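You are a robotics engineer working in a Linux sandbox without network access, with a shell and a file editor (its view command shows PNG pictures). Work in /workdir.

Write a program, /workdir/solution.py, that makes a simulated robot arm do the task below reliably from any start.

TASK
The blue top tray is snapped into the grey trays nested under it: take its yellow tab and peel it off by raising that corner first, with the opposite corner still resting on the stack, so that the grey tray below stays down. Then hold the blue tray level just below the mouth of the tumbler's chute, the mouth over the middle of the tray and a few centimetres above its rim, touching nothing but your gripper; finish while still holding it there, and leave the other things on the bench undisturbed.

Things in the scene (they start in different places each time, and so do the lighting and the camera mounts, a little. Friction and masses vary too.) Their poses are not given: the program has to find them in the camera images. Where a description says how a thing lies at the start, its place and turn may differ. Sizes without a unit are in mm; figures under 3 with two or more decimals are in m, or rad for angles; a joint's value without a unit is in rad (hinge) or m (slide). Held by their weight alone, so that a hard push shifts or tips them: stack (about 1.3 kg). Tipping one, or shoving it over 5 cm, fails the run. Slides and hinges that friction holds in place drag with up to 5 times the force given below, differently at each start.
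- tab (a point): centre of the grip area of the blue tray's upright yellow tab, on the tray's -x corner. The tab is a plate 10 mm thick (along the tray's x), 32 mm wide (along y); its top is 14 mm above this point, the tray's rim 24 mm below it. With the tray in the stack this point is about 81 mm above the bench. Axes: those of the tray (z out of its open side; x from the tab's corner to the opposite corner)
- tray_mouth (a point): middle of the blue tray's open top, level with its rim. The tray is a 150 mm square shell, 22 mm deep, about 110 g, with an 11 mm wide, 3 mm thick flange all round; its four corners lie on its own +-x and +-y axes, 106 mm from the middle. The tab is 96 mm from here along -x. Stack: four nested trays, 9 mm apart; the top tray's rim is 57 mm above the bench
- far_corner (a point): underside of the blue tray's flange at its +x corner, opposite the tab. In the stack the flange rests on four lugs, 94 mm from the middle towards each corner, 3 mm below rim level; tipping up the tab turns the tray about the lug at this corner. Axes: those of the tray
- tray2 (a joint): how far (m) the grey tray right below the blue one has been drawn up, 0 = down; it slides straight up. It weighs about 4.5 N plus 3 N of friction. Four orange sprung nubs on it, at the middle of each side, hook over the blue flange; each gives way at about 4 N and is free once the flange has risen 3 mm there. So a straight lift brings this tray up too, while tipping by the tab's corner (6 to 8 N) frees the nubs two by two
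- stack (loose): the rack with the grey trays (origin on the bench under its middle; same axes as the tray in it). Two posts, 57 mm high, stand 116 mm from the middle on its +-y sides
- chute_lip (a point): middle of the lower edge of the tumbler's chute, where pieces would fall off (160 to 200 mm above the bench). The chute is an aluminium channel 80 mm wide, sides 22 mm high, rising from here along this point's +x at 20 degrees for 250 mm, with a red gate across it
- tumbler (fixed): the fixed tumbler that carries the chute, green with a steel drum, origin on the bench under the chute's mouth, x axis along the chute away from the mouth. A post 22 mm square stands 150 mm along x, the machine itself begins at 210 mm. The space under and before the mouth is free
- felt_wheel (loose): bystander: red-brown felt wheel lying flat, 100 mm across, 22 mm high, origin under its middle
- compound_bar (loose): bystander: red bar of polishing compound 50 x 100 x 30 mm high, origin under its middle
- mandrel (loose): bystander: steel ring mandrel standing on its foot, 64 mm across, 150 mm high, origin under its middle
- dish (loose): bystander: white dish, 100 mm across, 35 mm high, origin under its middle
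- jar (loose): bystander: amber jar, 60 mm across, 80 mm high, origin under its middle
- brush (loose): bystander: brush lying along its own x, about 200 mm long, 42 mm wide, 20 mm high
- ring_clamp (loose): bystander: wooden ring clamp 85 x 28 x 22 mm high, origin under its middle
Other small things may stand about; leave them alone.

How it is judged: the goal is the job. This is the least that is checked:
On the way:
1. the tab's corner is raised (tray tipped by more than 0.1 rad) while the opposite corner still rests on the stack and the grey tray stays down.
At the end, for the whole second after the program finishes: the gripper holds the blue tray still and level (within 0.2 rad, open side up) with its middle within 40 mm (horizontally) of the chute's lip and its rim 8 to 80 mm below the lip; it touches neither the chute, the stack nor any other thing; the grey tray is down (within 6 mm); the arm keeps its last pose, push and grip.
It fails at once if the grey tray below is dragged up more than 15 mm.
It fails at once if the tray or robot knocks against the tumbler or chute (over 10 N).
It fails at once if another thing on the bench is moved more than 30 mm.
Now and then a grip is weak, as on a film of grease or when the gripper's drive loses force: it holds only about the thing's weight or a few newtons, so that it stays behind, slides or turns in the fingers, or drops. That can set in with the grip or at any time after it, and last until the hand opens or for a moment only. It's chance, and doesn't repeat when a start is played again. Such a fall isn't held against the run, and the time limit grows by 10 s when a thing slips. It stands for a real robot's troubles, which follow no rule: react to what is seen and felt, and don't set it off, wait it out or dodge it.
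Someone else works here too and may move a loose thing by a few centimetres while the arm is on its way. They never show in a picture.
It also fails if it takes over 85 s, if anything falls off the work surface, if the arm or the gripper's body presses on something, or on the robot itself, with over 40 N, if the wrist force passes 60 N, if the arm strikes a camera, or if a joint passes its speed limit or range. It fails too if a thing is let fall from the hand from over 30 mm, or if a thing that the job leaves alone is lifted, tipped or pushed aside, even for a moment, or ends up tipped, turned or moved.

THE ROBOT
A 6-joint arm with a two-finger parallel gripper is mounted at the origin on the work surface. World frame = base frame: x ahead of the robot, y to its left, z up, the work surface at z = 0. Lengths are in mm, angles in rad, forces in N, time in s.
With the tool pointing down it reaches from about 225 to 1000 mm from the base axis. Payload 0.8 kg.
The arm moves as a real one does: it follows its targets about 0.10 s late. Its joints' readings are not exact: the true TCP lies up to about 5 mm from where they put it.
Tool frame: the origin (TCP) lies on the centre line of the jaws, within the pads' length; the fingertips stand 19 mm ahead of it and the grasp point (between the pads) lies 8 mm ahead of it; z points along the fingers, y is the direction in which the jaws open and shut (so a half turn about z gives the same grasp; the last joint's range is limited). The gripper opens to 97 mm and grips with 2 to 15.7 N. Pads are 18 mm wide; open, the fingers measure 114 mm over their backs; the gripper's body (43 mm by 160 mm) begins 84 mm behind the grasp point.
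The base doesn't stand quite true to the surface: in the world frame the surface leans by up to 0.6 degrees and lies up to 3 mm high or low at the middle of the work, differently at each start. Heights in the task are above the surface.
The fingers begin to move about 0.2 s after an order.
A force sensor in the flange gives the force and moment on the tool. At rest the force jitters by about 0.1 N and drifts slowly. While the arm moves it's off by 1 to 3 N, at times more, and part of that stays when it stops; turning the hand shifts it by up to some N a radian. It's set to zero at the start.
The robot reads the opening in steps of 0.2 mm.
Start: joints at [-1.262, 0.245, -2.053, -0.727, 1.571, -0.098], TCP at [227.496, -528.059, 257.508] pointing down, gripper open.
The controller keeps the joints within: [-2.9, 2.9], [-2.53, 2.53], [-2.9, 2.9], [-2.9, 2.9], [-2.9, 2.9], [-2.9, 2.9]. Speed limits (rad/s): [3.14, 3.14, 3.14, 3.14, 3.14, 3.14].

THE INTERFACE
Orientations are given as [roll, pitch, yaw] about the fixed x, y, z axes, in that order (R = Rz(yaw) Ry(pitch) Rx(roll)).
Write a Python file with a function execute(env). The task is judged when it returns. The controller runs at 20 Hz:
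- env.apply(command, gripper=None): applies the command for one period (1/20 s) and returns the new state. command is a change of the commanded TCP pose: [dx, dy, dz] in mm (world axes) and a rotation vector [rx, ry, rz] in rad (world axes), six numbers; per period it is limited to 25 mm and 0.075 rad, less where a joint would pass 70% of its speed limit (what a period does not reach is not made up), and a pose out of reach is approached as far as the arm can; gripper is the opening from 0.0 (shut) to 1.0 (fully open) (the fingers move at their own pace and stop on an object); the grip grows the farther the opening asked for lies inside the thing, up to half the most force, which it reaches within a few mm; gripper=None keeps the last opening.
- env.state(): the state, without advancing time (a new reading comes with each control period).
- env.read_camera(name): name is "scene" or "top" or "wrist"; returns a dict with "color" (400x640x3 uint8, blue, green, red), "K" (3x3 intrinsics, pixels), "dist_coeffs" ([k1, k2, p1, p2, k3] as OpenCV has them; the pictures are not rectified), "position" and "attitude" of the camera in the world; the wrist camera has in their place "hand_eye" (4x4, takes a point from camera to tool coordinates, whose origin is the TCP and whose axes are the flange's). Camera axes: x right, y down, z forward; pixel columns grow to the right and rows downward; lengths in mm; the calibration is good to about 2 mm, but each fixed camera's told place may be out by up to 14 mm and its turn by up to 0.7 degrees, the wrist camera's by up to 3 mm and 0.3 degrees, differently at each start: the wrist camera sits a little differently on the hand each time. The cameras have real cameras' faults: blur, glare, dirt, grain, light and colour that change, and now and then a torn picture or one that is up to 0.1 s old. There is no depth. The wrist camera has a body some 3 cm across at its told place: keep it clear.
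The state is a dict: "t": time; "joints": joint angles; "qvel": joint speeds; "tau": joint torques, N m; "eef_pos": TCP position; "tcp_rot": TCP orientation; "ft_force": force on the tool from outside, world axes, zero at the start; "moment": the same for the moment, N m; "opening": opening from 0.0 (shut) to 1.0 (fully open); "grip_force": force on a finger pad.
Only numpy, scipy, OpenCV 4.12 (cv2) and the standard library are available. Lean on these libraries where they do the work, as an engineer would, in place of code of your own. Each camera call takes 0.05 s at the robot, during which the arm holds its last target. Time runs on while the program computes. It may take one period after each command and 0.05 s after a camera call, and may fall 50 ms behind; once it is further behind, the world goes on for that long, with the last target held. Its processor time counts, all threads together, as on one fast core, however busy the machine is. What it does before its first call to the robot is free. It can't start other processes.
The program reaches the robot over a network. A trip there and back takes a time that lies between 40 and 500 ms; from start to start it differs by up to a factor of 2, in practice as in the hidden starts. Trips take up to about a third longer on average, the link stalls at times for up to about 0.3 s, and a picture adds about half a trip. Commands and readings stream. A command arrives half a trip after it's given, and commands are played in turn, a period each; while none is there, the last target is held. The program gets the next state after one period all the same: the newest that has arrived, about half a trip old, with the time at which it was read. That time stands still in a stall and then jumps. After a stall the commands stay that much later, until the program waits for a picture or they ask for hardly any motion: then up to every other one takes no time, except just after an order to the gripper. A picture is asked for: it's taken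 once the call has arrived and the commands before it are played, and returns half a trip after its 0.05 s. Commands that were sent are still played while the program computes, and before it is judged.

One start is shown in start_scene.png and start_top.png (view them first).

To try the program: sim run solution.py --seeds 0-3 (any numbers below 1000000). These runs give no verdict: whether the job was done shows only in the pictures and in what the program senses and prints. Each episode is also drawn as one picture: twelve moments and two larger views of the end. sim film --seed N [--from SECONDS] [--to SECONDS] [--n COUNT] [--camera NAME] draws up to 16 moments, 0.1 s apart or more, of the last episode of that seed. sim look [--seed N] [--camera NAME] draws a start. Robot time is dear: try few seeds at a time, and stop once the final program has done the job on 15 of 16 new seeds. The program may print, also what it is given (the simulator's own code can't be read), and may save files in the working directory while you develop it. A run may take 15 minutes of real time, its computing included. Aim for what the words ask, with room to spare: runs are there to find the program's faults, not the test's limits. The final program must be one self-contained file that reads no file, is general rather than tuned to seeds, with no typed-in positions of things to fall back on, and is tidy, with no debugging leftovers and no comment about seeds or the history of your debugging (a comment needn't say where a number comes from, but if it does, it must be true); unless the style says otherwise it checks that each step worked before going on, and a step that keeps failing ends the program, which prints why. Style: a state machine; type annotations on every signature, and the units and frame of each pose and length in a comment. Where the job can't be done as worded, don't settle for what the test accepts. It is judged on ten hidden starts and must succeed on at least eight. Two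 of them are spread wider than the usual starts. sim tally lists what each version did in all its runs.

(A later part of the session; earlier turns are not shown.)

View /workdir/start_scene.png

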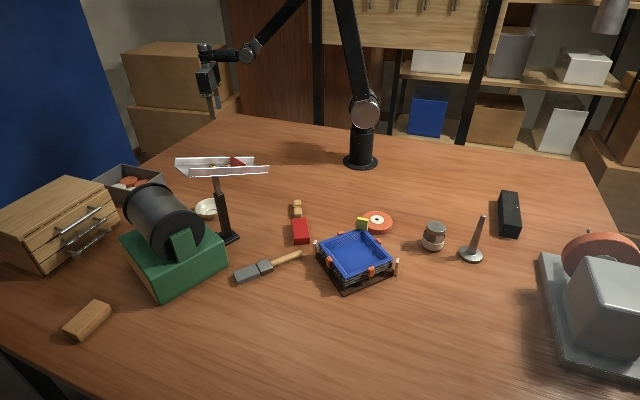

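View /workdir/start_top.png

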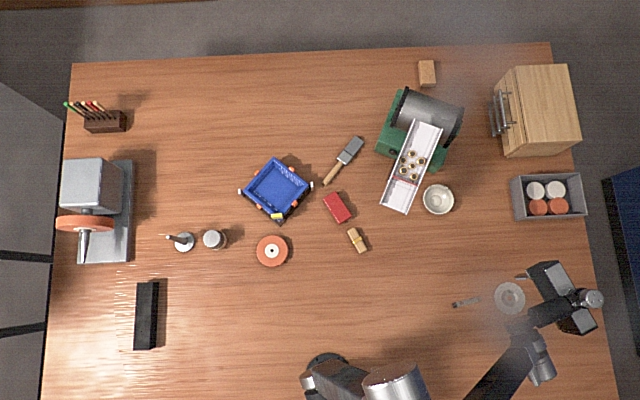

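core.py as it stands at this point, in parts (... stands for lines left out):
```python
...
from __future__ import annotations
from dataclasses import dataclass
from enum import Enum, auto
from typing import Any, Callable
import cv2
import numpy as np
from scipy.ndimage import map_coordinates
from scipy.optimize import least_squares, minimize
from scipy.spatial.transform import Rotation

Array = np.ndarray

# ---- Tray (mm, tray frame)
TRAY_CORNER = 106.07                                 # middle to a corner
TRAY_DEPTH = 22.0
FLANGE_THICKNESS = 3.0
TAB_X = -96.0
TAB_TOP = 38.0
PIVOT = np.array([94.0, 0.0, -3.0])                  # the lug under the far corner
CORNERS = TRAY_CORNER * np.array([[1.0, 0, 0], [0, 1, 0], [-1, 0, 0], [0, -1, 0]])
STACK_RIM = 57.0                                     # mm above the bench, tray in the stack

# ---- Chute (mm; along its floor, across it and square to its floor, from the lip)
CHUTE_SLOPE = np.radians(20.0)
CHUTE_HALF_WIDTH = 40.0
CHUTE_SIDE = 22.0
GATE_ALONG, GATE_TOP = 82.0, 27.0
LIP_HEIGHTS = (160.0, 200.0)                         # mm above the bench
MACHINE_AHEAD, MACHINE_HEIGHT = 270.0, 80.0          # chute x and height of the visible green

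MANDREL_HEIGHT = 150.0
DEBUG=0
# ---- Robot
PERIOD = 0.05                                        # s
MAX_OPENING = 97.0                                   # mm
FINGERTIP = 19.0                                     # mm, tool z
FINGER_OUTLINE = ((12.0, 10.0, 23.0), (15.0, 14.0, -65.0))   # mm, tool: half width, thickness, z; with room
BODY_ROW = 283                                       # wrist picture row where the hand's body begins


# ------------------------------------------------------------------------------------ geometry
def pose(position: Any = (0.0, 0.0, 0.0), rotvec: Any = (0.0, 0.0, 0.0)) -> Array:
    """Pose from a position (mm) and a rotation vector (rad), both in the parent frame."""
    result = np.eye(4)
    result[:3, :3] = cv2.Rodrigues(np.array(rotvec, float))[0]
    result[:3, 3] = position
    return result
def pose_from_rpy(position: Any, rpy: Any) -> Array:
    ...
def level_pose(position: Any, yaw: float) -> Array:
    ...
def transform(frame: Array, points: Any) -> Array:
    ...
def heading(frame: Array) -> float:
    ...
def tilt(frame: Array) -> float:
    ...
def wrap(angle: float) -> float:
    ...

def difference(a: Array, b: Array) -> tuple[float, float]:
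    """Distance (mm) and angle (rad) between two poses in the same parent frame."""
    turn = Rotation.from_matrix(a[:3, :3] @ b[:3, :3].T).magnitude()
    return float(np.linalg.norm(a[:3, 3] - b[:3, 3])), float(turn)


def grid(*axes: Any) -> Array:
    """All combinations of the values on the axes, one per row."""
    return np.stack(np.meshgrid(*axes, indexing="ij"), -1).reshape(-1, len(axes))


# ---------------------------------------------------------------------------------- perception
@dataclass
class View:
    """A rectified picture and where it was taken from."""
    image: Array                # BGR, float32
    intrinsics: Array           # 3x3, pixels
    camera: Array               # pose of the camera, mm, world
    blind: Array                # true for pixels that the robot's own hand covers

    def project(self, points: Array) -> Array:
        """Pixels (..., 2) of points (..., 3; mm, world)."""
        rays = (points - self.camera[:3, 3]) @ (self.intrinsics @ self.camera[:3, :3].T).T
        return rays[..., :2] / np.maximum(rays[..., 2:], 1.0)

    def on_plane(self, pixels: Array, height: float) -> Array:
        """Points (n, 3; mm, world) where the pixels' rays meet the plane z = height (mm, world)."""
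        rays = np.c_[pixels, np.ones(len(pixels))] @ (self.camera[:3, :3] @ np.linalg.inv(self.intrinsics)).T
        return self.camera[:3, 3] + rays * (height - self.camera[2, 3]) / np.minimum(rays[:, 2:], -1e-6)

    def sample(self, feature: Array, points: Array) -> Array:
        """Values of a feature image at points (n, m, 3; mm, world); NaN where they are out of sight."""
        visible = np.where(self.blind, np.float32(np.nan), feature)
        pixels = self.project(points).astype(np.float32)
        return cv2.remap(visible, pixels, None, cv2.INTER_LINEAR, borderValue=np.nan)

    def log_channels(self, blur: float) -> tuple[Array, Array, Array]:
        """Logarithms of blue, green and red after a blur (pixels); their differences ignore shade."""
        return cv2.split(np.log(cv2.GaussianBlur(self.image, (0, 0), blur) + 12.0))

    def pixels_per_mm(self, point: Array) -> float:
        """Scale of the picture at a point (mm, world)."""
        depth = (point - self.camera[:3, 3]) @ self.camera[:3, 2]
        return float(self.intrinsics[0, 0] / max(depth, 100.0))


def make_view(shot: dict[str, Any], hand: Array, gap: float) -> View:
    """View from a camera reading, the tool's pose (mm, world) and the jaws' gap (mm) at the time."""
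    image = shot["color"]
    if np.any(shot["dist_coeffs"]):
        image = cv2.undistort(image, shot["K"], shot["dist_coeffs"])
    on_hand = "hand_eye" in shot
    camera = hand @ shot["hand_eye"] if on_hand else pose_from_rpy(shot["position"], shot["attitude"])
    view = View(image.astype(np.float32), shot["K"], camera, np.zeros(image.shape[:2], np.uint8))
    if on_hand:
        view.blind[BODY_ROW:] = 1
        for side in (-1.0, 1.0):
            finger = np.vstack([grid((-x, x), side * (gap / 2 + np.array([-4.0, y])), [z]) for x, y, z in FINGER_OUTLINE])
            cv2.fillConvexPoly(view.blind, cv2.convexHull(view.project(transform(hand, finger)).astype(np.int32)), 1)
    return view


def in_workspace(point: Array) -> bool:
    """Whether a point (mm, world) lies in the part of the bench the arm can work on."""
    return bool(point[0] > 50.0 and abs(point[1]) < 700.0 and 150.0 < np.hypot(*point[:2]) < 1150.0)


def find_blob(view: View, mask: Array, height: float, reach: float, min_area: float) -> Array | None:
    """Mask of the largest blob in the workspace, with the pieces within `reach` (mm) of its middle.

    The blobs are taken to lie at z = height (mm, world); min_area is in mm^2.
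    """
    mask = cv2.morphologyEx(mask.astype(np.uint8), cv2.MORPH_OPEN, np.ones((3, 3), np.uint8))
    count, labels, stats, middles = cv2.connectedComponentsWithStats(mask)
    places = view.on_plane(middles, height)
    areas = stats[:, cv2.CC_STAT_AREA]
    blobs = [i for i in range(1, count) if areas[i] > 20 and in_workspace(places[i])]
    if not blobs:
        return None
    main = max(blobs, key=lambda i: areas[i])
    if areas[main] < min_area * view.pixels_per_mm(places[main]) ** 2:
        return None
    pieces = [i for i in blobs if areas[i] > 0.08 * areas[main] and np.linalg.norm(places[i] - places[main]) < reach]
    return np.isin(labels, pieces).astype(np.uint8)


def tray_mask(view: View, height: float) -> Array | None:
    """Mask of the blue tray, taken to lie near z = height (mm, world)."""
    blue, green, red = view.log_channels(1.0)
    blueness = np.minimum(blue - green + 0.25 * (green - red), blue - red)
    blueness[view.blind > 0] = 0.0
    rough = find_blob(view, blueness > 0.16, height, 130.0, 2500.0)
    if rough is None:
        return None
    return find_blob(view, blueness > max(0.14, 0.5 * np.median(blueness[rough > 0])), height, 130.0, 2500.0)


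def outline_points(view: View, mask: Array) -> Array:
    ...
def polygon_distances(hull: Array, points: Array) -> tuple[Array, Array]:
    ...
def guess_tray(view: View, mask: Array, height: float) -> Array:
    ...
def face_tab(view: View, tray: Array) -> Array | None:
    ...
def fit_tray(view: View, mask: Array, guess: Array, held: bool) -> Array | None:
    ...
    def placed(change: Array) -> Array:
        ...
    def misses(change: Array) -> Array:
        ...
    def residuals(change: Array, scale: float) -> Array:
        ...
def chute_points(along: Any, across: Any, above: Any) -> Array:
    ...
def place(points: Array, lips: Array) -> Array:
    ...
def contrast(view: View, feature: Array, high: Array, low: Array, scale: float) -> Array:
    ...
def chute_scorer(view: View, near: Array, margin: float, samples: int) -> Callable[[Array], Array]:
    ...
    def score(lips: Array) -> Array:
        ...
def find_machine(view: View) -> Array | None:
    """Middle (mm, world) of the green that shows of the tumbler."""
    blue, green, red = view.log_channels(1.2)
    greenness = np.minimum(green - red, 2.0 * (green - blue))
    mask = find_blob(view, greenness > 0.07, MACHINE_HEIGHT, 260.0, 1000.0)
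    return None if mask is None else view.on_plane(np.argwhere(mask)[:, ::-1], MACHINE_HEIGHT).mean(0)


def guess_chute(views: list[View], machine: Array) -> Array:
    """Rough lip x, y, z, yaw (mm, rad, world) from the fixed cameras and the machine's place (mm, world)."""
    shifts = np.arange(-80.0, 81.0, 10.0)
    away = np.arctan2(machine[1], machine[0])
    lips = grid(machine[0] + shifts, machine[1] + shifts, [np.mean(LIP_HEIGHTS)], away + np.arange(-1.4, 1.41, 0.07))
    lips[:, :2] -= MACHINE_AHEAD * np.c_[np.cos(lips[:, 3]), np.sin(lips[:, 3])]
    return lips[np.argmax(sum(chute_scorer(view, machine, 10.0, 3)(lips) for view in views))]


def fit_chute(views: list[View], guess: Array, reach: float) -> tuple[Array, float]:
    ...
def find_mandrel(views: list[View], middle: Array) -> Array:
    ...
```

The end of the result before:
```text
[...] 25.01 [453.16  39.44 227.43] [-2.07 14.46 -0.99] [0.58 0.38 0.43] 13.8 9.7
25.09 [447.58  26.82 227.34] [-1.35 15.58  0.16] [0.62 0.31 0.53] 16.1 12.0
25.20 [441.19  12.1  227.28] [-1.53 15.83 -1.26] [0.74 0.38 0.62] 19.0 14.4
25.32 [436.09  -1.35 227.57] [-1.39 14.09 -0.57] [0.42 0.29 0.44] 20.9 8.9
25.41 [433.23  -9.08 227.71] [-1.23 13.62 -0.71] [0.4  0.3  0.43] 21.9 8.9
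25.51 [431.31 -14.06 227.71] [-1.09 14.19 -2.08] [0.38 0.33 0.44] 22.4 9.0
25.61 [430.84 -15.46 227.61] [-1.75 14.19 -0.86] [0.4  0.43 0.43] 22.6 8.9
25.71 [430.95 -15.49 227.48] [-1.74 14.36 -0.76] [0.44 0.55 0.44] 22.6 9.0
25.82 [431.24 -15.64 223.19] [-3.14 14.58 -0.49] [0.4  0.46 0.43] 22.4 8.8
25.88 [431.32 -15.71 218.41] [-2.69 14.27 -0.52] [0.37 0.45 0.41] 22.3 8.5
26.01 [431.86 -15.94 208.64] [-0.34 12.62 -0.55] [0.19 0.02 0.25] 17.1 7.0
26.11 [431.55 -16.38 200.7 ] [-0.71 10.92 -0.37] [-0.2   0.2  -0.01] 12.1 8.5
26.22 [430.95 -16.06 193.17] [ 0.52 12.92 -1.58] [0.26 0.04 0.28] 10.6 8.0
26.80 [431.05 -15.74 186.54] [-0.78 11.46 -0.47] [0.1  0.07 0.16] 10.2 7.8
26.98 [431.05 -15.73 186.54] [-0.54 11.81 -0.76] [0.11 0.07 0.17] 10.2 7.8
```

```bash
cd /workdir; python3 - <<'E'
s=open('core.py').read()
def rep(a,b):
    global s
    assert s.count(a)==1,a
    s=s.replace(a,b)
rep("0.5 * np.median","0.33 * np.median")
rep("LIP_HEIGHTS = (160.0, 200.0)                         # mm above the bench","LIP_HEIGHTS = (160.0, 205.0)                         # mm, world z: where the search looks")
rep('''def guess_chute(views: list[View], machine: Array) -> Array:
    """Rough lip x, y, z, yaw (mm, rad, world) from the fixed cameras and the machine's place (mm, world)."""
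    shifts = np.arange(-80.0, 81.0, 10.0)
''','''def guess_chute(view: View, machine: Array) -> Array:
    """Rough lip x, y, z, yaw (mm, rad, world), searched for round the machine's place (mm, world)."""
    shifts = np.arange(-132.0, 133.0, 11.0)
''')
rep("np.argmax(sum(chute_scorer(view, machine, 10.0, 3)(lips) for view in views))","np.argmax(chute_scorer(view, machine, 10.0, 3)(lips))")
open('core.py','w').write(s)
E
cat > rest.py <<'E'


# ------------------------------------------------------------------------------------ planning
def hand_down(position: Any, yaw: float) -> Array:
    """Pose of the tool pointing down, at a position (mm) and yaw (rad) in the parent frame."""
    return pose_from_rpy(position, (np.pi, 0.0, yaw))


def bearing(point: Array) -> float:
    """Direction (rad, world) in which a point (mm, world) lies from the base."""
    return float(np.arctan2(point[1], point[0]))


def twist(hand: Array) -> float:
    """A tool pose's yaw less its bearing (rad, world); about minus the last joint's angle."""
    return wrap(heading(hand) - bearing(hand[:3, 3]))


def box_distance(points: Array, low: Any, high: Any) -> Array:
    """Distances (mm) of points from a box, all in one frame; 0 inside."""
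    return np.linalg.norm(points - np.clip(points, low, high), axis=-1)


def tumbler_clearance(chute: Array, points: Array) -> float:
    """Least distance (mm) of points (mm, world) from the chute, its post and the machine."""
    local = transform(np.linalg.inv(chute), points)
    sloped = transform(pose(rotvec=(0.0, CHUTE_SLOPE, 0.0)), local)
    return float(min(box_distance(sloped, *CHANNEL_BOX).min(), box_distance(local, *POST_BOX).min(),
                     box_distance(local, *MACHINE_BOX).min()))


def plan_grasp(tray: Array, chute: Array) -> Array:
    """Pose of the tool (mm, tray frame) on the tab, leaning aside if the chute is in the way."""
    def merit(grasp: Array) -> float:
        hand = tray @ grasp
        descent = transform(hand, HAND_POINTS) + grid([0.0], [0.0], np.arange(0.0, 250.0, 25.0))[:, None]
        if abs(twist(hand)) > MAX_TWIST:
            return -np.inf
        return min(tumbler_clearance(chute, descent), 25.0) - 10.0 * abs(grasp[1, 2]) - abs(twist(hand))

    grasp = max((pose((TAB_X, 0.0, GRASP_HEIGHT), (lean, 0.0, 0.0)) @ hand_down((0, 0, 0), side * np.pi / 2)
                 for side in (-1, 1) for lean in (0.0, -0.3, 0.3, -0.6, 0.6)), key=merit)
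    if merit(grasp) < 2.0:
        raise StepFailed("the tumbler leaves the hand no room at the tab")
    return grasp


def plan_entry(chute: Array, grasp: Array, mandrels: Array) -> tuple[Array, Array]:
    """Poses of the tray (mm, world) just before the mouth and under it.

    The tray goes down at the first and slides to the second, lower than the mandrel's tip, so its
    turn and its line of entry are chosen to keep clear of `mandrels` (n, 2; mm, world).
    """
    def poses(turn: float, aside: float) -> tuple[Array, Array]:
        front = TRAY_CORNER * np.cos(turn) + MOUTH_CLEARANCE
        return (chute @ level_pose((-front, aside, -RIM_BELOW_LIP), turn),
                chute @ level_pose((0.0, 0.0, -RIM_BELOW_LIP), turn))

    def merit(option: Array) -> float:
        entry, goal = poses(*option)
        swept = cv2.convexHull(np.vstack([transform(p, CORNERS) for p in (entry, goal)])[:, :2].astype(np.float32))
        from_mandrel = min((-cv2.pointPolygonTest(swept, (float(x), float(y)), True) for x, y in mandrels), default=np.inf)
        from_chute = tumbler_clearance(chute, transform(goal @ grasp, HAND_POINTS))
        from_base = np.linalg.norm((entry @ grasp)[:2, 3]) - MIN_REACH
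        to_limit = 200.0 * (MAX_TWIST - abs(twist(entry @ grasp)))
        room = min(from_mandrel - 10.0, 2.5 * from_chute, from_base, to_limit, 70.0)
        return room + 3.0 * abs(option[0]) - 0.03 * abs(option[1]) - abs(twist(goal @ grasp))

    return poses(*max(grid(np.linspace(-np.pi / 4, np.pi / 4, 7), np.linspace(-90.0, 90.0, 7)), key=merit))


def way_out(chute: Array, tray: Array) -> list[Array]:
    """Level poses (mm, world) that take the tray up to carrying height, first out from under the chute."""
    local = transform(np.linalg.inv(chute), tray[:3, 3])[:2]
    nearest = np.clip(local, (0.0, -CHUTE_HALF_WIDTH), (np.inf, CHUTE_HALF_WIDTH))
    distance, needed = np.linalg.norm(local - nearest), TRAY_CORNER + MOUTH_CLEARANCE
    places = [(*local, CARRY_HEIGHT - chute[2, 3])]
    if distance < needed:
        clear = nearest + (local - nearest) * needed / distance if distance > 20.0 else (-needed, local[1])
        places = [(*local, -RIM_BELOW_LIP), (*clear, -RIM_BELOW_LIP), (*clear, places[0][2])]
    return [level_pose(transform(chute, p), heading(tray)) for p in places]


def way_round(chute: Array, start: Array, goal: Array) -> list[Array]:
    """Level poses (mm, world) that take the tray at carrying height past the mouth to above `goal`."""
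    ends = transform(np.linalg.inv(chute), [start[:3, 3], goal[:3, 3]])
    wide = TRAY_CORNER + MOUTH_CLEARANCE + 10.0
    aside = np.clip(max(ends[:, 1], key=abs), -wide - CHUTE_HALF_WIDTH, wide + CHUTE_HALF_WIDTH)
    corner = transform(chute, (-wide, aside, 0.0))
    near_mouth = min((start, goal), key=lambda p: np.linalg.norm(p[:2, 3] - chute[:2, 3]))
    return [level_pose((*corner[:2], CARRY_HEIGHT), heading(near_mouth)),
            level_pose((*goal[:2, 3], CARRY_HEIGHT), heading(goal))]


# -------------------------------------------------------------------------------------- motion
class Arm:
    """Smooth moves, gripper orders and pictures on top of the controller's increments."""

    def __init__(self, env: Any) -> None:
        self.env = env
        self.state: dict[str, Any] = env.state()
        self.target = self.hand()           # commanded pose of the tool, mm, world
        self.watch_grip = False             # while set, a changed grip interrupts any move

    def hand(self) -> Array:
        """Measured pose of the tool (mm, world)."""
        return pose_from_rpy(self.state["eef_pos"], self.state["tcp_rot"])

    def gap(self) -> float:
        """Gap between the pads (mm)."""
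        return float(self.state["opening"] * MAX_OPENING)

    def holds_tab(self) -> bool:
        """Whether gap and pad force are those of a firm grip on the tab."""
        return abs(self.gap() - TAB_THICKNESS) < 3.0 and self.state["grip_force"] > FIRM_GRIP

    def step(self, target: Array, gap: float | None = None) -> None:
        """Command a tool pose (mm, world), and optionally a gap (mm), for one period."""
        turn = Rotation.from_matrix(target[:3, :3] @ self.target[:3, :3].T).as_rotvec()
        command = np.r_[target[:3, 3] - self.target[:3, 3], turn]
        self.state = self.env.apply(command, None if gap is None else gap / MAX_OPENING)
        self.target = target
        if self.watch_grip and not self.holds_tab():
            raise Slipped(f"gap {self.gap():.1f} mm, pad force {self.state['grip_force']:.1f} N")

    def wait(self, duration: float) -> None:
        """Hold the pose for a time (s)."""
        for _ in range(round(duration / PERIOD)):
            self.step(self.target)

    def follow(self, path: Callable[[float], Array], duration: float) -> None:
        """Run along path(0..1) of tool poses (mm, world) in a time (s), starting and stopping softly."""
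        u = np.linspace(0.0, 1.0, max(int(np.ceil(duration / PERIOD)), 2) + 1)[1:]
        for share in u * u * (3.0 - 2.0 * u):
            self.step(path(share))

    def move(self, goal: Array, speed: float) -> None:
        """Go straight to a tool pose (mm, world) at up to `speed` (mm/s), yawing within the last joint's range."""
        start = self.target
        shift = goal[:3, 3] - start[:3, 3]
        yaw = twist(goal) - twist(start) + wrap(bearing(goal[:3, 3]) - bearing(start[:3, 3]))
        lean = Rotation.from_matrix((level_pose((0, 0, 0), yaw) @ start)[:3, :3].T @ goal[:3, :3]).as_rotvec()

        def path(share: float) -> Array:
            between = level_pose((0, 0, 0), share * yaw) @ start @ pose(rotvec=share * lean)
            between[:3, 3] = start[:3, 3] + share * shift
            return between

        length = max(np.linalg.norm(shift), MM_PER_RAD * (abs(yaw) + np.linalg.norm(lean)))
        self.follow(path, max(1.5 * length / speed, np.sqrt(2.4 * length / speed)))

    def rise(self, height: float, speed: float) -> None:
        """Go straight up until the TCP is at z = height (mm, world) at least, at up to `speed` (mm/s)."""
        self.move(pose((0.0, 0.0, max(height - self.target[2, 3], 0.0))) @ self.target, speed)

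    def set_gap(self, gap: float) -> None:
        """Order a gap (mm) and wait until the fingers have reached it or press on something."""
        self.step(self.target, gap)
        for _ in range(round(2.5 / PERIOD)):
            self.step(self.target)
            if abs(self.gap() - gap) < 1.5 or (gap < TAB_THICKNESS and self.holds_tab()):
                return

    def look(self, camera: str) -> View:
        """Come to rest and take a picture; afterwards the state is that of the picture."""
        self.wait(0.35)
        shot = self.env.read_camera(camera)
        self.state = self.env.state()
        distance, angle = difference(self.hand(), self.target)
        if distance > 8.0 or angle > 0.04:
            self.wait(0.8)
            self.target = self.hand()
            raise StepFailed(f"the arm stopped {distance:.0f} mm and {angle:.2f} rad from its target")
        return make_view(shot, self.hand(), self.gap())


# ------------------------------------------------------------------------------- state machine
class State(Enum):
    FIND_CHUTE = auto()
    MEASURE_CHUTE = auto()
    FIND_TRAY = auto()
    REACH = auto()
    GRIP = auto()
    PEEL = auto()
    LIFT = auto()
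    CARRY = auto()
    PRESENT = auto()
    ASSESS_SLIP = auto()
    SET_DOWN = auto()
    LET_GO = auto()
    DONE = auto()


class Job:
    """The task as a state machine: each state acts, checks its result and names the next state."""

    def __init__(self, env: Any) -> None:
        self.arm = Arm(env)
        self.lip = np.zeros(4)                  # x, y, z (mm), yaw (rad) of the chute's lip, world
        self.chute = np.eye(4)                  # the same as a pose, mm, world
        self.mandrels = np.zeros((0, 2))        # where the mandrel may stand, mm, world
        self.tray = np.eye(4)                   # pose of the tray where it last lay, mm, world
        self.stack = np.eye(4)                  # pose of the tray when seated in the stack, mm, world
        self.grasp = np.eye(4)                  # pose of the tool, mm, tray frame
        self.peeled = False                     # the tray has been freed from the nubs
        self.airborne = False                   # the tray hangs in the fingers
        self.slips = 0                          # slips since the fingers last shut
        self.free_force = 0.0                   # vertical force on the empty hand, N, world
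        self.failures = dict.fromkeys(State, 0)

    def run(self) -> None:
        # state: (action, state to go on with if the action's check fails)
        table: dict[State, tuple[Callable[[], State], State]] = {
            State.FIND_CHUTE: (self.find_chute, State.FIND_CHUTE),
            State.MEASURE_CHUTE: (self.measure_chute, State.FIND_CHUTE),
            State.FIND_TRAY: (self.find_tray, State.FIND_TRAY),
            State.REACH: (self.reach, State.FIND_TRAY),
            State.GRIP: (self.grip, State.LET_GO),
            State.PEEL: (self.peel, State.SET_DOWN),
            State.LIFT: (self.lift, State.ASSESS_SLIP),
            State.CARRY: (self.carry, State.ASSESS_SLIP),
            State.PRESENT: (self.present, State.ASSESS_SLIP),
            State.ASSESS_SLIP: (self.assess_slip, State.SET_DOWN),
            State.SET_DOWN: (self.set_down, State.LET_GO),
            State.LET_GO: (self.let_go, State.LET_GO),
        }
        state = State.FIND_CHUTE
        while state is not State.DONE:
            action, fallback = table[state]
            self.arm.watch_grip = state in (State.PEEL, State.LIFT, State.CARRY, State.PRESENT)
            if DEBUG: print('%.1f'%self.arm.state['t'], state.name)
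            try:
                state = action()
            except StepFailed as failure:
                print(f"{self.arm.state['t']:.1f} s, {state.name}: {failure}")
                self.failures[state] += 1
                if self.failures[state] >= MAX_FAILURES:
                    print(f"Giving up: {state.name} failed {MAX_FAILURES} times.")
                    return
                state = fallback
        print(f"{self.arm.state['t']:.1f} s: holding the tray under the chute's mouth.")

    # ---- helpers
    def see_tray(self, expected: Array, held: bool) -> Array:
        """Pose of the tray (mm, world) from the wrist camera, given roughly where it is expected."""
        for _ in range(2):
            view = self.arm.look("wrist")
            mask = tray_mask(view, expected[2, 3])
            tray = None if mask is None else fit_tray(view, mask, expected, held)
            if DEBUG: print('   see', desc(tray), 'rel', desc(None if tray is None else np.linalg.inv(expected)@tray), self.arm.state['ft_force'][2].round(1))
            if tray is not None:
                return tray
        raise StepFailed("the wrist camera does not see the tray where it should be")

    def held_tray(self) -> Array:
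        """Pose of the tray (mm, world) that the commanded tool pose and the grasp imply."""
        return self.arm.target @ np.linalg.inv(self.grasp)

    def check_hold(self) -> Array:
        """Check by camera that the tray sits in the hand as before, and return its pose (mm, world)."""
        tray = self.see_tray(self.held_tray(), held=True)
        distance, angle = difference(np.linalg.inv(tray) @ self.arm.hand(), self.grasp)
        if distance > SLIP_DISTANCE or angle > SLIP_ANGLE:
            raise Slipped(f"the tray moved {distance:.0f} mm and {angle:.2f} rad in the fingers")
        return tray

    def move_tray(self, poses: list[Array], speed: float) -> None:
        """Take the held tray through poses (mm, world) at up to `speed` (mm/s)."""
        for tray in poses:
            self.arm.move(tray @ self.grasp, speed)

    def on_stack(self) -> bool:
        """Whether the tray lies in or on the stack, where the nubs may hold it."""
        offset = self.tray[:3, 3] - self.stack[:3, 3]
        return not self.peeled or (np.hypot(*offset[:2]) < 12.0 and abs(offset[2]) < 15.0)

    # ---- states
    def find_chute(self) -> State:
        """Find the chute roughly: from the top camera, or else from the wrist high above the bench."""
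        attempt = self.failures[State.FIND_CHUTE] + self.failures[State.MEASURE_CHUTE]
        view = self.arm.look("scene" if attempt % 2 else "top")
        machine = find_machine(view)
        if attempt > 0:
            away = 0.0 if machine is None else bearing(machine)
            spot = transform(level_pose((0, 0, 0), away), (520.0, 0.0, OVERVIEW_HEIGHT + 110.0))
            self.arm.move(hand_down(spot, away), FREE_SPEED)
            view = self.arm.look("wrist")
            seen = find_machine(view)
            machine = machine if seen is None else seen
        if machine is None:
            raise StepFailed("no green machine in the picture")
        self.lip, score = fit_chute([view], guess_chute(view, machine), 14.0)
        if DEBUG: print('   rough', self.lip, score)
        if score < MIN_CHUTE_SCORE:
            raise StepFailed("no chute beside the green machine")
        self.lip[:3] = view.on_plane(view.project(self.lip[None, :3]), np.mean(LIP_HEIGHTS))[0]
        return State.MEASURE_CHUTE

    def measure_chute(self) -> State:
        """Measure the lip from two wrist pictures, each of which must show it, and spot the mandrel."""
        self.arm.step(self.arm.target, OPEN_GAP)
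        views = []
        for spot in CHUTE_VIEWPOINTS:
            below_lip = level_pose((*self.lip[:2], 0.0), self.lip[3])
            self.arm.move(below_lip @ hand_down(spot, 0.0), FREE_SPEED)
            views.append(self.arm.look("wrist"))
            self.lip, score = fit_chute(views, self.lip, 42.0 if len(views) == 1 else 14.0)
            if DEBUG: print('   lip', self.lip, score)
            if score < MIN_CHUTE_SCORE:
                raise StepFailed("the wrist camera does not confirm the chute")
        self.chute = level_pose(self.lip[:3], self.lip[3])
        self.mandrels = find_mandrel(views, self.lip)
        return State.FIND_TRAY

    def find_tray(self) -> State:
        """Find the tray in any camera, then its pose and its tab from above with the wrist camera."""
        self.arm.rise(OVERVIEW_HEIGHT, FREE_SPEED)
        attempt = self.failures[State.FIND_TRAY]
        for camera in np.roll(["wrist", "top", "scene"], -attempt):
            view = self.arm.look(str(camera))
            mask = tray_mask(view, STACK_RIM)
            if mask is not None:
                break
        else:
            raise StepFailed("no camera sees the blue tray")
        middle = guess_tray(view, mask, STACK_RIM)[:3, 3]
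        near_chute = np.linalg.norm(middle[:2] - self.lip[:2]) < 170.0
        away = self.lip[3] if near_chute else bearing(middle)
        spot = transform(level_pose((*middle[:2], 0.0), away),
                         (-220.0 if near_chute else -90.0, 50.0 * ((attempt + 1) % 3 - 1), OVERVIEW_HEIGHT))
        spot[:2] *= max(1.0, MIN_REACH / np.linalg.norm(spot[:2]))
        self.arm.move(hand_down(spot, away), FREE_SPEED)
        view = self.arm.look("wrist")
        mask = tray_mask(view, STACK_RIM)
        tray = None if mask is None else fit_tray(view, mask, guess_tray(view, mask, STACK_RIM), held=False)
        if tray is None:
            raise StepFailed("the tray's outline is not clear from above")
        tray = face_tab(view, tray)
        if DEBUG: print('   over', desc(tray))
        if tray is None or tilt(tray) > MAX_TRAY_TILT:
            raise StepFailed("the tray does not lie with its tab up")
        self.tray = tray
        return State.REACH

    def reach(self) -> State:
        """Bring the open fingers round the tab, looking again on the way in case the tray was moved."""
        self.grasp = plan_grasp(self.tray, self.chute)
        hover = self.tray @ pose((0.0, 0.0, HOVER)) @ self.grasp
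        self.arm.move(pose((0.0, 0.0, self.arm.target[2, 3] - hover[2, 3])) @ hover, FREE_SPEED)
        for height, speed, tolerance in ((HOVER, FREE_SPEED, 10.0), (0.0, FINE_SPEED, 4.0)):
            for _ in range(3):
                self.arm.move(self.tray @ pose((0.0, 0.0, height)) @ self.grasp, speed)
                tray = self.see_tray(self.tray, held=False)
                if tilt(tray) < LEVEL_TOLERANCE:
                    tray = level_pose(tray[:3, 3], heading(tray))
                distance, angle = difference(tray @ self.grasp, self.tray @ self.grasp)
                self.tray = tray
                if distance < tolerance and angle < 0.06:
                    break
                if height == 0.0 and distance > 12.0:
                    raise StepFailed("the tray moved while the fingers came down")
            else:
                raise StepFailed("the tray's pose does not settle")
        if not self.peeled:
            self.stack = level_pose(self.tray[:3, 3], heading(self.tray))
        return State.GRIP

    def grip(self) -> State:
        """Shut the fingers on the tab."""
        self.free_force = float(self.arm.state["ft_force"][2])
        self.arm.move(self.tray @ self.grasp, FINE_SPEED)
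        self.arm.set_gap(0.0)
        if not self.arm.holds_tab():
            raise StepFailed(f"no firm grip: gap {self.arm.gap():.1f} mm, {self.arm.state['grip_force']:.1f} N")
        self.slips = 0
        return State.PEEL if self.on_stack() else State.LIFT

    def peel(self) -> State:
        """Tip the tray about the lug at its far corner; the hand turns a little ahead to keep that corner down."""
        start = self.arm.target
        pivot = self.tray @ pose(PIVOT)
        lead_axis = self.grasp[:3, :3].T @ (0.0, 1.0, 0.0)
        total = max(PEEL_ANGLE - tilt(self.tray), 0.0)

        def path(share: float) -> Array:
            angle = share * total
            tipped = pivot @ pose(rotvec=(0.0, angle, 0.0)) @ np.linalg.inv(pivot) @ start
            return tipped @ pose(rotvec=min(angle, PEEL_LEAD) * lead_axis)

        self.arm.follow(path, PEEL_TIME)
        tray = self.check_hold()
        corner_rise = transform(tray, PIVOT)[2] - pivot[2, 3]
        pull = self.free_force - self.arm.state["ft_force"][2]
        if DEBUG: print('   peel tilt %.3f corner %.1f pull %.1f'%(tilt(tray),corner_rise,pull))
        if tilt(tray) < 0.7 * PEEL_ANGLE or corner_rise > 8.0:
            raise StepFailed(f"the tray is tipped {tilt(tray):.2f} rad, its far corner {corner_rise:.0f} mm up")
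        if pull > NUB_PULL:
            raise StepFailed(f"the nubs still pull with {pull:.1f} N")
        self.peeled = True
        return State.LIFT

    def lift(self) -> State:
        """Draw the tray up off what it lies on, level it and take it to carrying height."""
        self.arm.rise(self.arm.target[2, 3] + UNNEST, FINE_SPEED)
        self.airborne = True
        self.move_tray(way_out(self.chute, self.held_tray()), CARRY_SPEED)
        self.check_hold()
        return State.CARRY

    def carry(self) -> State:
        """Take the tray round the chute and down to just before its mouth."""
        entry, _ = plan_entry(self.chute, self.grasp, self.mandrels)
        if DEBUG: print('   entry', desc(np.linalg.inv(self.chute)@entry))
        rising = way_out(self.chute, self.held_tray())
        self.move_tray(rising + way_round(self.chute, rising[-1], entry) + [entry], CARRY_SPEED)
        self.check_hold()
        return State.PRESENT

    def present(self) -> State:
        """Slide the tray under the mouth and check that it is held level in the right place."""
        _, goal = plan_entry(self.chute, self.grasp, self.mandrels)
        self.move_tray([goal], CARRY_SPEED)
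        tray = self.check_hold()
        offset = tray[:3, 3] - goal[:3, 3]
        if DEBUG: print('   final', desc(np.linalg.inv(self.chute)@tray))
        if np.hypot(*offset[:2]) > 20.0 or abs(offset[2]) > 15.0 or tilt(tray) > 0.12:
            raise StepFailed(f"the tray is {np.round(offset)} mm off its place and tipped {tilt(tray):.2f} rad")
        self.arm.wait(PERIOD)
        return State.DONE

    def assess_slip(self) -> State:
        """Go on if a firm grip still covers most of the tab; otherwise take hold afresh."""
        self.slips += 1
        self.arm.wait(0.3)
        if self.arm.gap() < TAB_THICKNESS / 2:
            return State.LET_GO
        self.grasp = np.linalg.inv(self.see_tray(self.held_tray(), held=True)) @ self.arm.hand()
        off_tab = np.linalg.norm(self.grasp[:3, 3] - (TAB_X, 0.0, GRASP_HEIGHT))
        if self.airborne and self.arm.holds_tab() and off_tab < 13.0 and self.slips <= 2:
            local = np.linalg.inv(self.chute) @ self.held_tray()
            at_mouth = np.hypot(*local[:2, 3]) < 170.0 and abs(local[2, 3] + RIM_BELOW_LIP) < 15.0
            return State.PRESENT if at_mouth and self.failures[State.LIFT] == 0 else State.CARRY
        return State.SET_DOWN

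    def set_down(self) -> State:
        """Lower the tray until it is just above its support: the stack, or where it was picked from."""
        rest = self.stack if self.airborne else self.tray
        if self.airborne:
            if np.linalg.norm(self.held_tray()[:2, 3] - rest[:2, 3]) > 40.0:
                rising = way_out(self.chute, self.held_tray())
                for tray in rising + way_round(self.chute, rising[-1], rest):
                    self.move_tray([tray], CARRY_SPEED)
                    if self.arm.gap() < TAB_THICKNESS / 2:
                        return State.LET_GO
            self.move_tray([pose((0.0, 0.0, UNNEST)) @ rest], CARRY_SPEED)
        elif self.arm.gap() > TAB_THICKNESS / 2:
            self.arm.wait(0.3)
            self.grasp = np.linalg.inv(self.see_tray(self.held_tray(), held=True)) @ self.arm.hand()
        if self.arm.gap() > TAB_THICKNESS / 2 and self.held_tray()[2, 3] > rest[2, 3] + SET_DOWN_GAP:
            self.move_tray([pose((0.0, 0.0, SET_DOWN_GAP)) @ rest], FINE_SPEED)
        return State.LET_GO

    def let_go(self) -> State:
        """Open the fingers and back off the tab."""
        self.airborne = False
        self.arm.set_gap(OPEN_GAP)
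        if self.arm.gap() < OPEN_GAP - 5.0:
            raise StepFailed("the fingers do not open")
        self.arm.move(self.arm.target @ pose((0.0, 0.0, -HOVER)), CARRY_SPEED)
        return State.FIND_TRAY


def desc(T):
    return None if T is None else (T[:3,3].round(1).tolist(), round(heading(T),3), T[:3,2].round(2).tolist())


def execute(env: Any) -> None:
    """Entry point."""
    Job(env).run()
E
python3 - <<'E'
s=open('/workdir/core.py').read()
i=s.index("# ---- Tray (mm");j=s.index("# ------------------------------------------------------------------------------------ geometry")
s=s[:i]+'''

def grid(*axes: Any) -> Array:
    """All combinations of the values on the axes, one per row."""
    return np.stack(np.meshgrid(*axes, indexing="ij"), -1).reshape(-1, len(axes))

DEBUG=0

# ---- Tray (mm, tray frame)
TRAY_CORNER = 106.07                    # middle to a corner
CORNERS = TRAY_CORNER * np.array([[1.0, 0, 0], [0, 1, 0], [-1, 0, 0], [0, -1, 0]])
FLANGE_THICKNESS = 3.0
TAB_X, TAB_TOP, TAB_THICKNESS = -96.0, 38.0, 10.0
PIVOT = np.array([94.0, 0.0, -3.0])     # the lug under the far corner
STACK_RIM = 57.0                        # mm above the bench, tray in the stack

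# ---- Chute (mm from the lip: along its floor, across it, square to its floor)
CHUTE_SLOPE = np.radians(20.0)
CHUTE_HALF_WIDTH, CHUTE_SIDE = 40.0, 22.0
GATE_ALONG, GATE_TOP = 82.0, 27.0
CHANNEL_BOX = ((0.0, -40.0, -4.0), (250.0, 40.0, 28.0))

# ---- Tumbler and mandrel
POST_BOX = ((139.0, -11.0, -250.0), (161.0, 11.0, 55.0))            # mm, chute frame
MACHINE_BOX = ((210.0, -120.0, -250.0), (450.0, 120.0, 110.0))      # mm, chute frame
MACHINE_AHEAD = 270.0                   # mm, chute x of the green that shows from above
MACHINE_HEIGHT = 80.0                   # mm, world z of the same
LIP_HEIGHTS = (160.0, 205.0)            # mm, world z: where the search for the lip looks
MANDREL_HEIGHT = 150.0                  # mm above the bench

# ---- Robot
PERIOD = 0.05                           # s
MAX_OPENING = 97.0                      # mm
MIN_REACH = 245.0                       # mm from the base axis
MAX_TWIST = 2.65                        # rad, see twist()
BODY_ROW = 283                          # row of the wrist picture where the hand's body begins
FINGER_OUTLINE = ((12.0, 10.0, 23.0), (15.0, 14.0, -65.0))          # mm, tool: half width, thickness, z
HAND_POINTS = np.vstack([               # mm, tool frame: fingers, body, wrist camera, wrist
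    grid((-10.0, 10.0), (-36.0, 0.0, 36.0), (19.0, -10.0, -40.0)),
    grid((-22.0, 22.0), np.linspace(-80.0, 80.0, 7), (-76.0, -110.0, -145.0)),
    grid((50.0, 85.0), (-42.0, -6.0), (-118.0, -152.0)),
    grid((-35.0, 35.0), (-35.0, 35.0), (-180.0, -220.0))])

# ---- Plan
CHUTE_VIEWPOINTS = ((-105.0, -35.0, 385.0), (-50.0, 30.0, 310.0))   # TCP, mm: chute x, y; world z
OVERVIEW_HEIGHT = 345.0                 # mm, world z of the TCP: the fingers clear the whole tumbler
CARRY_HEIGHT = 200.0                    # mm, world z of the rim: the tray clears the mandrel
GRASP_HEIGHT = 27.0                     # mm, tray z of the TCP: fingertips 8 mm above the rim
HOVER = 52.0                            # mm along tray z from the grasp: fingertips clear the tab
UNNEST = 40.0                           # mm, world z: lift that takes the tray out of the one below
SET_DOWN_GAP = 10.0                     # mm, world z: above its seat the tray clears the nubs
MOUTH_CLEARANCE = 35.0                  # mm, level distance kept between tray and chute on the way
RIM_BELOW_LIP = 35.0                    # mm, world z
OPEN_GAP = 55.0                         # mm between the pads
PEEL_ANGLE, PEEL_LEAD = 0.22, 0.02      # rad
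PEEL_TIME = 2.6                         # s
FREE_SPEED, CARRY_SPEED, FINE_SPEED = 400.0, 220.0, 100.0           # mm/s
MM_PER_RAD = 300.0                      # path length that a turn of the hand counts as

# ---- Checks
MIN_CHUTE_SCORE = 0.4
FIRM_GRIP = 4.5                         # N on a pad
NUB_PULL = 6.0                          # N, world z: more means the grey tray hangs on
SLIP_DISTANCE, SLIP_ANGLE = 6.0, 0.09   # mm, rad: shift of the tool in the tray frame
LEVEL_TOLERANCE, MAX_TRAY_TILT = 0.04, 0.7                          # rad
MAX_FAILURES = 4                        # of any one state


class StepFailed(Exception):
    """A step's check did not pass."""


class Slipped(StepFailed):
    """The tray has moved in the fingers or left them."""


'''+s[j:]
a=s.rindex("def grid(");b=s.index("# ----",a);s=s[:a]+s[b:]
open('/workdir/core.py','w').write(s)
E
sed -i 's/^    w=W()/    global DEBUG; DEBUG=1; np.set_printoptions(precision=2,suppress=True,linewidth=200); w=W()/' logw.py
cat core.py rest.py logw.py > dev.py; sim run dev.py --seeds 2-5
```

```text
seed 2: ran (32.37 s, 1.0 s of it while the program computed)
  peaks (forces smoothed over 0.04 s; joint_speed as a share of its limit): {'wrist_N': 5.67, 'joint_speed': 0.39}
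  printed:
    0.0 FIND_CHUTE
       rough [662.92 141.91 257.8   -0.25] 0.8185596466064453
    0.7 MEASURE_CHUTE
       lip [672.9  145.62 208.27  -0.24] 0.7547467947006226
       lip [674.2  146.36 203.27  -0.25] 0.7155383229255676
    [([494.0, 351.0], 0.65), ([614.0, -89.0], 0.34), ([674.0, -14.0], 0.4), ([684.0, 141.0], 0.3), ([769.0, 71.0], 0.32), ([854.0, 111.0], 0.33), ([944.0, 176.0], 0.33)]
    6.7 FIND_TRAY
    117 114 [25 31 27 31]
    [ 0.03 -0.05 -0.07  0.56]
       over ([533.6, -248.1, 60.9], -0.568, [-0.03, 0.04, 1.0])
    10.9 REACH
    133 125 [40  9 29 47]
       see ([535.1, -249.5, 58.8], -0.563, [-0.01, -0.01, 1.0]) rel ([1.9, -0.4, -2.2], 0.006, [0.04, -0.03, 1.0]) 0.4
    177 170 [12 56 37 65]
       see ([534.8, -249.7, 59.3], -0.564, [-0.01, -0.0, 1.0]) rel ([-0.1, -0.3, 0.5], -0.001, [-0.01, -0.01, 1.0]) 0.4
    16.6 GRIP
    17.7 PEEL
    144 139 [45 30 64]
       see ([536.8, -254.4, 80.4], -0.57, [0.2, -0.06, 0.98]) rel ([1.6, -2.9, 2.8], -0.006, [-0.04, 0.05, 1.0]) 0.4
       peel tilt 0.211 corner 2.1 pull 0.1
    21.1 LIFT
    156 156 [61 32 63]
       see ([535.8, -253.4, 201.1], -0.56, [0.02, 0.05, 1.0]) rel ([0.8, -2.6, 1.1], 0.004, [-0.0, 0.05, 1.0]) -0.8
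    23.8 CARRY
       entry ([-110.0, 0.0, -35.0], -0.785, [0.0, 0.0, 1.0])
    153 153 [58 32 63]
       see ([566.2, 171.8, 168.4], -1.031, [0.04, 0.03, 1.0]) rel ([0.9, -2.1, 0.2], 0.004, [-0.0, 0.05, 1.0]) -1.0
    28.8 PRESENT
    97 95 [61  1 33]
       see ([671.8, 144.6, 167.8], -1.026, [0.02, 0.02, 1.0]) rel ([0.3, -3.0, -0.4], 0.01, [-0.01, 0.03, 1.0]) -1.1
       final ([-1.9, -2.3, -35.4], -0.776, [0.01, 0.02, 1.0])
    30.6 s: holding the tray under the chute's mouth.
    d/r287865.pkl
seed 3: ran (29.54 s, 1.04 s of it while the program computed)
  peaks (forces smoothed over 0.04 s; joint_speed as a share of its limit): {'wrist_N': 10.07, 'joint_speed': 0.4}
  printed:
    0.0 FIND_CHUTE
       rough [ 558.96 -229.44  254.51   -0.17] 0.7548074722290039
    0.6 MEASURE_CHUTE
       lip [ 577.17 -240.65  197.97   -0.16] 0.7329832315444946
       lip [ 578.51 -238.88  195.45   -0.17] 0.7262388467788696
    [([469.0, -534.0], 0.98), ([499.0, 11.0], 0.33), ([519.0, -64.0], 0.41), ([589.0, 11.0], 0.32), ([634.0, 41.0], 0.39), ([659.0, -499.0], 0.32), ([669.0, -534.0], 0.31), ([709.0, 16.0], 0.34), ([769.0, -19.0], 0.3), ([769.0, 61.0], 0.49), ([774.0, -264.0], 0.31), ([829.0, 51.0], 0.53)]
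    5.1 FIND_TRAY
    115 110 [31 25 30 24]
    [-0.22 -0.22 -0.31  0.36]
       over ([552.9, 187.8, 63.3], 0.4, [-0.03, -0.01, 1.0])
    9.0 REACH
    160 137 [50 37  9 41]
       see ([549.6, 186.6, 61.7], 0.396, [-0.03, 0.01, 1.0]) rel ([-3.4, 0.2, -1.5], -0.004, [-0.0, 0.01, 1.0]) -0.4
    176 162 [66 34  9 53]
       see ([549.6, 186.5, 61.6], 0.399, [-0.02, -0.01, 1.0]) rel ([-0.1, -0.1, -0.0], 0.003, [-0.02, -0.0, 1.0]) -0.6
    14.5 GRIP
    15.5 PEEL
    181 180 [69 35 13 63]
       see ([551.7, 187.3, 83.0], 0.398, [0.18, 0.07, 0.98]) rel ([-0.3, -0.1, 2.6], -0.001, [-0.04, -0.0, 1.0]) -1.9
       peel tilt 0.197 corner 3.0 pull 1.3
    18.8 LIFT
    171 171 [64 34 13 60]
       see ([550.3, 187.2, 198.1], 0.399, [0.0, 0.0, 1.0]) rel ([-1.1, 0.4, -1.9], -0.0, [0.0, 0.0, 1.0]) -1.8
    21.4 CARRY
       entry ([-110.0, 0.0, -35.0], 0.785, [0.0, 0.0, 1.0])
    171 171 [65 35 13 58]
       see ([468.9, -220.6, 157.7], 0.613, [0.0, 0.0, 1.0]) rel ([-1.3, 0.2, -2.7], 0.0, [0.0, 0.0, 1.0]) -1.4
    26.2 PRESENT
    109 101 [29  1 13 58]
       see ([577.4, -239.3, 157.0], 0.615, [0.02, 0.03, 1.0]) rel ([-1.2, 0.3, -3.5], 0.002, [0.03, 0.02, 1.0]) -2.5
       final ([-1.0, -0.6, -38.5], 0.788, [0.01, 0.03, 1.0])
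    28.0 s: holding the tray under the chute's mouth.
    d/r289479.pkl
seed 4: ran (31.79 s, 0.99 s of it while the program computed)
  peaks (forces smoothed over 0.04 s; joint_speed as a share of its limit): {'wrist_N': 20.49, 'joint_speed': 0.37}
  printed:
    0.0 FIND_CHUTE
       rough [587.58 213.4  204.87  -0.3 ] 0.794730007648468
    0.6 MEASURE_CHUTE
       lip [608.94 222.45 183.49  -0.28] 0.7461879253387451
       lip [611.48 222.94 178.18  -0.28] 0.7248993515968323
    [([436.0, 553.0], 0.31), ([451.0, 353.0], 0.48), ([471.0, 108.0], 0.44), ([521.0, 553.0], 0.42), ([536.0, -37.0], 0.32), ([586.0, -32.0], 0.38), ([656.0, 213.0], 0.32), ([666.0, -107.0], 0.56), ([676.0, 163.0], 0.31), ([681.0, 253.0], 0.3), ([731.0, 188.0], 0.37), ([736.0, 28.0], 0.43), ([751.0, 138.0], 0.39)]
    6.7 FIND_TRAY
    130 126 [28 35 28 35]
    [ 0.02  0.02 -0.01  0.6 ]
       over ([622.2, -153.6, 63.7], -0.584, [-0.01, 0.02, 1.0])
    10.7 REACH
    138 130 [41 11 30 48]
       see ([621.1, -152.0, 61.1], -0.578, [0.0, 0.0, 1.0]) rel ([-1.9, 0.7, -2.5], 0.006, [0.02, -0.01, 1.0]) 0.3
    180 166 [12 54 34 66]
       see ([621.5, -152.3, 61.9], -0.578, [-0.01, -0.0, 1.0]) rel ([0.5, -0.0, 0.7], 0.0, [-0.01, -0.01, 1.0]) 0.5
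    16.0 GRIP
    17.0 PEEL
    180 165 [61 36 68]
       see ([624.9, -154.1, 83.8], -0.576, [0.18, -0.12, 0.98]) rel ([1.0, 0.4, 3.6], 0.001, [-0.02, -0.01, 1.0]) -1.5
       peel tilt 0.216 corner 1.9 pull 2.0
    20.4 LIFT
    171 166 [65 36 65]
       see ([624.0, -153.1, 201.7], -0.573, [-0.0, -0.01, 1.0]) rel ([0.6, 0.7, 1.7], 0.005, [0.0, -0.01, 1.0]) -1.5
    23.0 CARRY
       entry ([-110.0, -0.0, -35.0], -0.785, [0.0, 0.0, 1.0])
    169 165 [64 36 65]
       see ([509.5, 254.2, 147.7], -1.057, [-0.02, -0.01, 1.0]) rel ([0.8, 4.0, 4.5], 0.004, [0.0, -0.02, 1.0]) 14.5
    28.3 PRESENT
    106 100 [64  3 33]
       see ([612.0, 223.0, 144.4], -1.055, [-0.01, -0.01, 1.0]) rel ([0.2, 0.5, 1.2], 0.006, [0.01, -0.01, 1.0]) -1.3
       final ([0.5, 0.2, -33.8], -0.779, [-0.0, -0.01, 1.0])
    30.3 s: holding the tray under the chute's mouth.
    d/r281876.pkl
seed 5: ran (48.56 s, 1.03 s of it while the program computed)
  peaks (forces smoothed over 0.04 s; joint_speed as a share of its limit): {'wrist_N': 15.33, 'joint_speed': 0.29}
  printed:
    0.0 FIND_CHUTE
       rough [ 614.89 -172.71  211.55   -0.24] 0.7785767316818237
    0.7 MEASURE_CHUTE
       lip [ 638.51 -185.21  180.69   -0.23] 0.7771064043045044
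       lip [ 639.65 -184.77  177.45   -0.22] 0.7686624526977539
    [([480.0, -175.0], 0.36), ([480.0, 140.0], 0.37), ([490.0, 95.0], 0.35), ([500.0, 15.0], 0.52), ([560.0, -365.0], 0.43), ([600.0, -40.0], 0.38), ([605.0, -345.0], 0.45), ([620.0, 70.0], 0.49), ([635.0, -270.0], 0.3), ([685.0, -55.0], 0.51), ([690.0, -235.0], 0.37), ([715.0, -15.0], 0.42), ([745.0, -475.0], 0.38), ([750.0, -510.0], 0.35), ([765.0, -350.0], 0.35), ([780.0, -265.0], 0.39)]
    5.6 FIND_TRAY
    135 131 [32 38 26 35]
    [-0.34 -0.32 -0.32  0.4 ]
       over ([557.8, 90.4, 62.8], -0.484, [-0.02, -0.01, 1.0])
    9.6 REACH
    143 130 [13 40 30 47]
       see ([556.6, 93.2, 60.2], -0.485, [-0.01, -0.01, 1.0]) rel ([-2.4, 1.9, -2.6], -0.001, [0.01, 0.0, 1.0]) 0.4
    188 165 [13 56 36 60]
       see ([556.8, 92.9, 59.7], -0.483, [-0.02, -0.02, 1.0]) rel ([0.3, -0.2, -0.6], 0.002, [-0.01, -0.03, 1.0]) 0.5
    15.0 GRIP
    16.1 PEEL
    197 187 [73 45 69]
       see ([562.2, 92.6, 80.8], -0.482, [0.13, -0.2, 0.97]) rel ([2.3, 2.3, 3.1], 0.001, [-0.03, -0.12, 0.99]) 0.6
    19.6 s, PEEL: the tray moved 2 mm and 0.12 rad in the fingers
    19.6 SET_DOWN
    197 187 [73 45 69]
       see ([562.2, 92.6, 80.8], -0.482, [0.13, -0.2, 0.97]) rel ([2.3, 2.3, 3.1], 0.001, [-0.03, -0.12, 0.99]) 0.3
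    22.1 LET_GO
    23.9 FIND_TRAY
    144 140 [33 39 30 38]
    [-0.29 -0.31 -0.29  0.4 ]
       over ([556.7, 88.8, 71.0], -0.494, [0.01, -0.01, 1.0])
    28.1 REACH
    145 134 [13 41 31 49]
       see ([555.4, 92.1, 68.6], -0.492, [-0.0, -0.01, 1.0]) rel ([-2.7, 2.3, -2.4], 0.002, [-0.0, -0.01, 1.0]) 0.5
    192 172 [13 58 36 65]
       see ([555.4, 91.7, 68.3], -0.491, [-0.01, -0.02, 1.0]) rel ([0.3, -0.4, -0.3], 0.001, [0.0, -0.02, 1.0]) 0.2
    33.4 GRIP
    34.5 PEEL
    181 163 [65 34 64]
       see ([558.1, 88.9, 87.4], -0.493, [0.21, -0.09, 0.97]) rel ([1.6, -1.1, 0.8], -0.001, [-0.01, 0.02, 1.0]) -1.4
       peel tilt 0.236 corner -2.7 pull 1.7
    38.0 LIFT
    169 159 [59 35 65]
       see ([558.0, 89.2, 201.7], -0.49, [0.01, 0.02, 1.0]) rel ([1.4, -1.0, 1.7], 0.001, [-0.0, 0.02, 1.0]) -0.9
    40.8 CARRY
       entry ([-141.1, 60.0, -35.0], 0.0, [0.0, 0.0, 1.0])
    166 158 [61 35 62]
       see ([516.2, -97.0, 144.5], -0.219, [-0.0, 0.01, 1.0]) rel ([1.4, -1.6, 2.0], 0.003, [-0.0, 0.01, 1.0]) -0.7
    44.8 PRESENT
    133 105 [62 43]
       see ([640.0, -186.7, 142.4], -0.213, [-0.01, -0.01, 1.0]) rel ([0.8, -1.8, -0.1], 0.01, [-0.01, -0.01, 1.0]) -1.3
       final ([0.8, -1.8, -35.1], 0.01, [-0.01, -0.01, 1.0])
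    46.9 s: holding the tray under the chute's mouth.
    d/r286025.pkl
seed 2 drawn, picture: /workdir/pics/film_8_2.png
seed 3 drawn, picture: /workdir/pics/film_8_3.png
seed 4 drawn, picture: /workdir/pics/film_8_4.png
seed 5 drawn, picture: /workdir/pics/film_8_5.png
4 run
```

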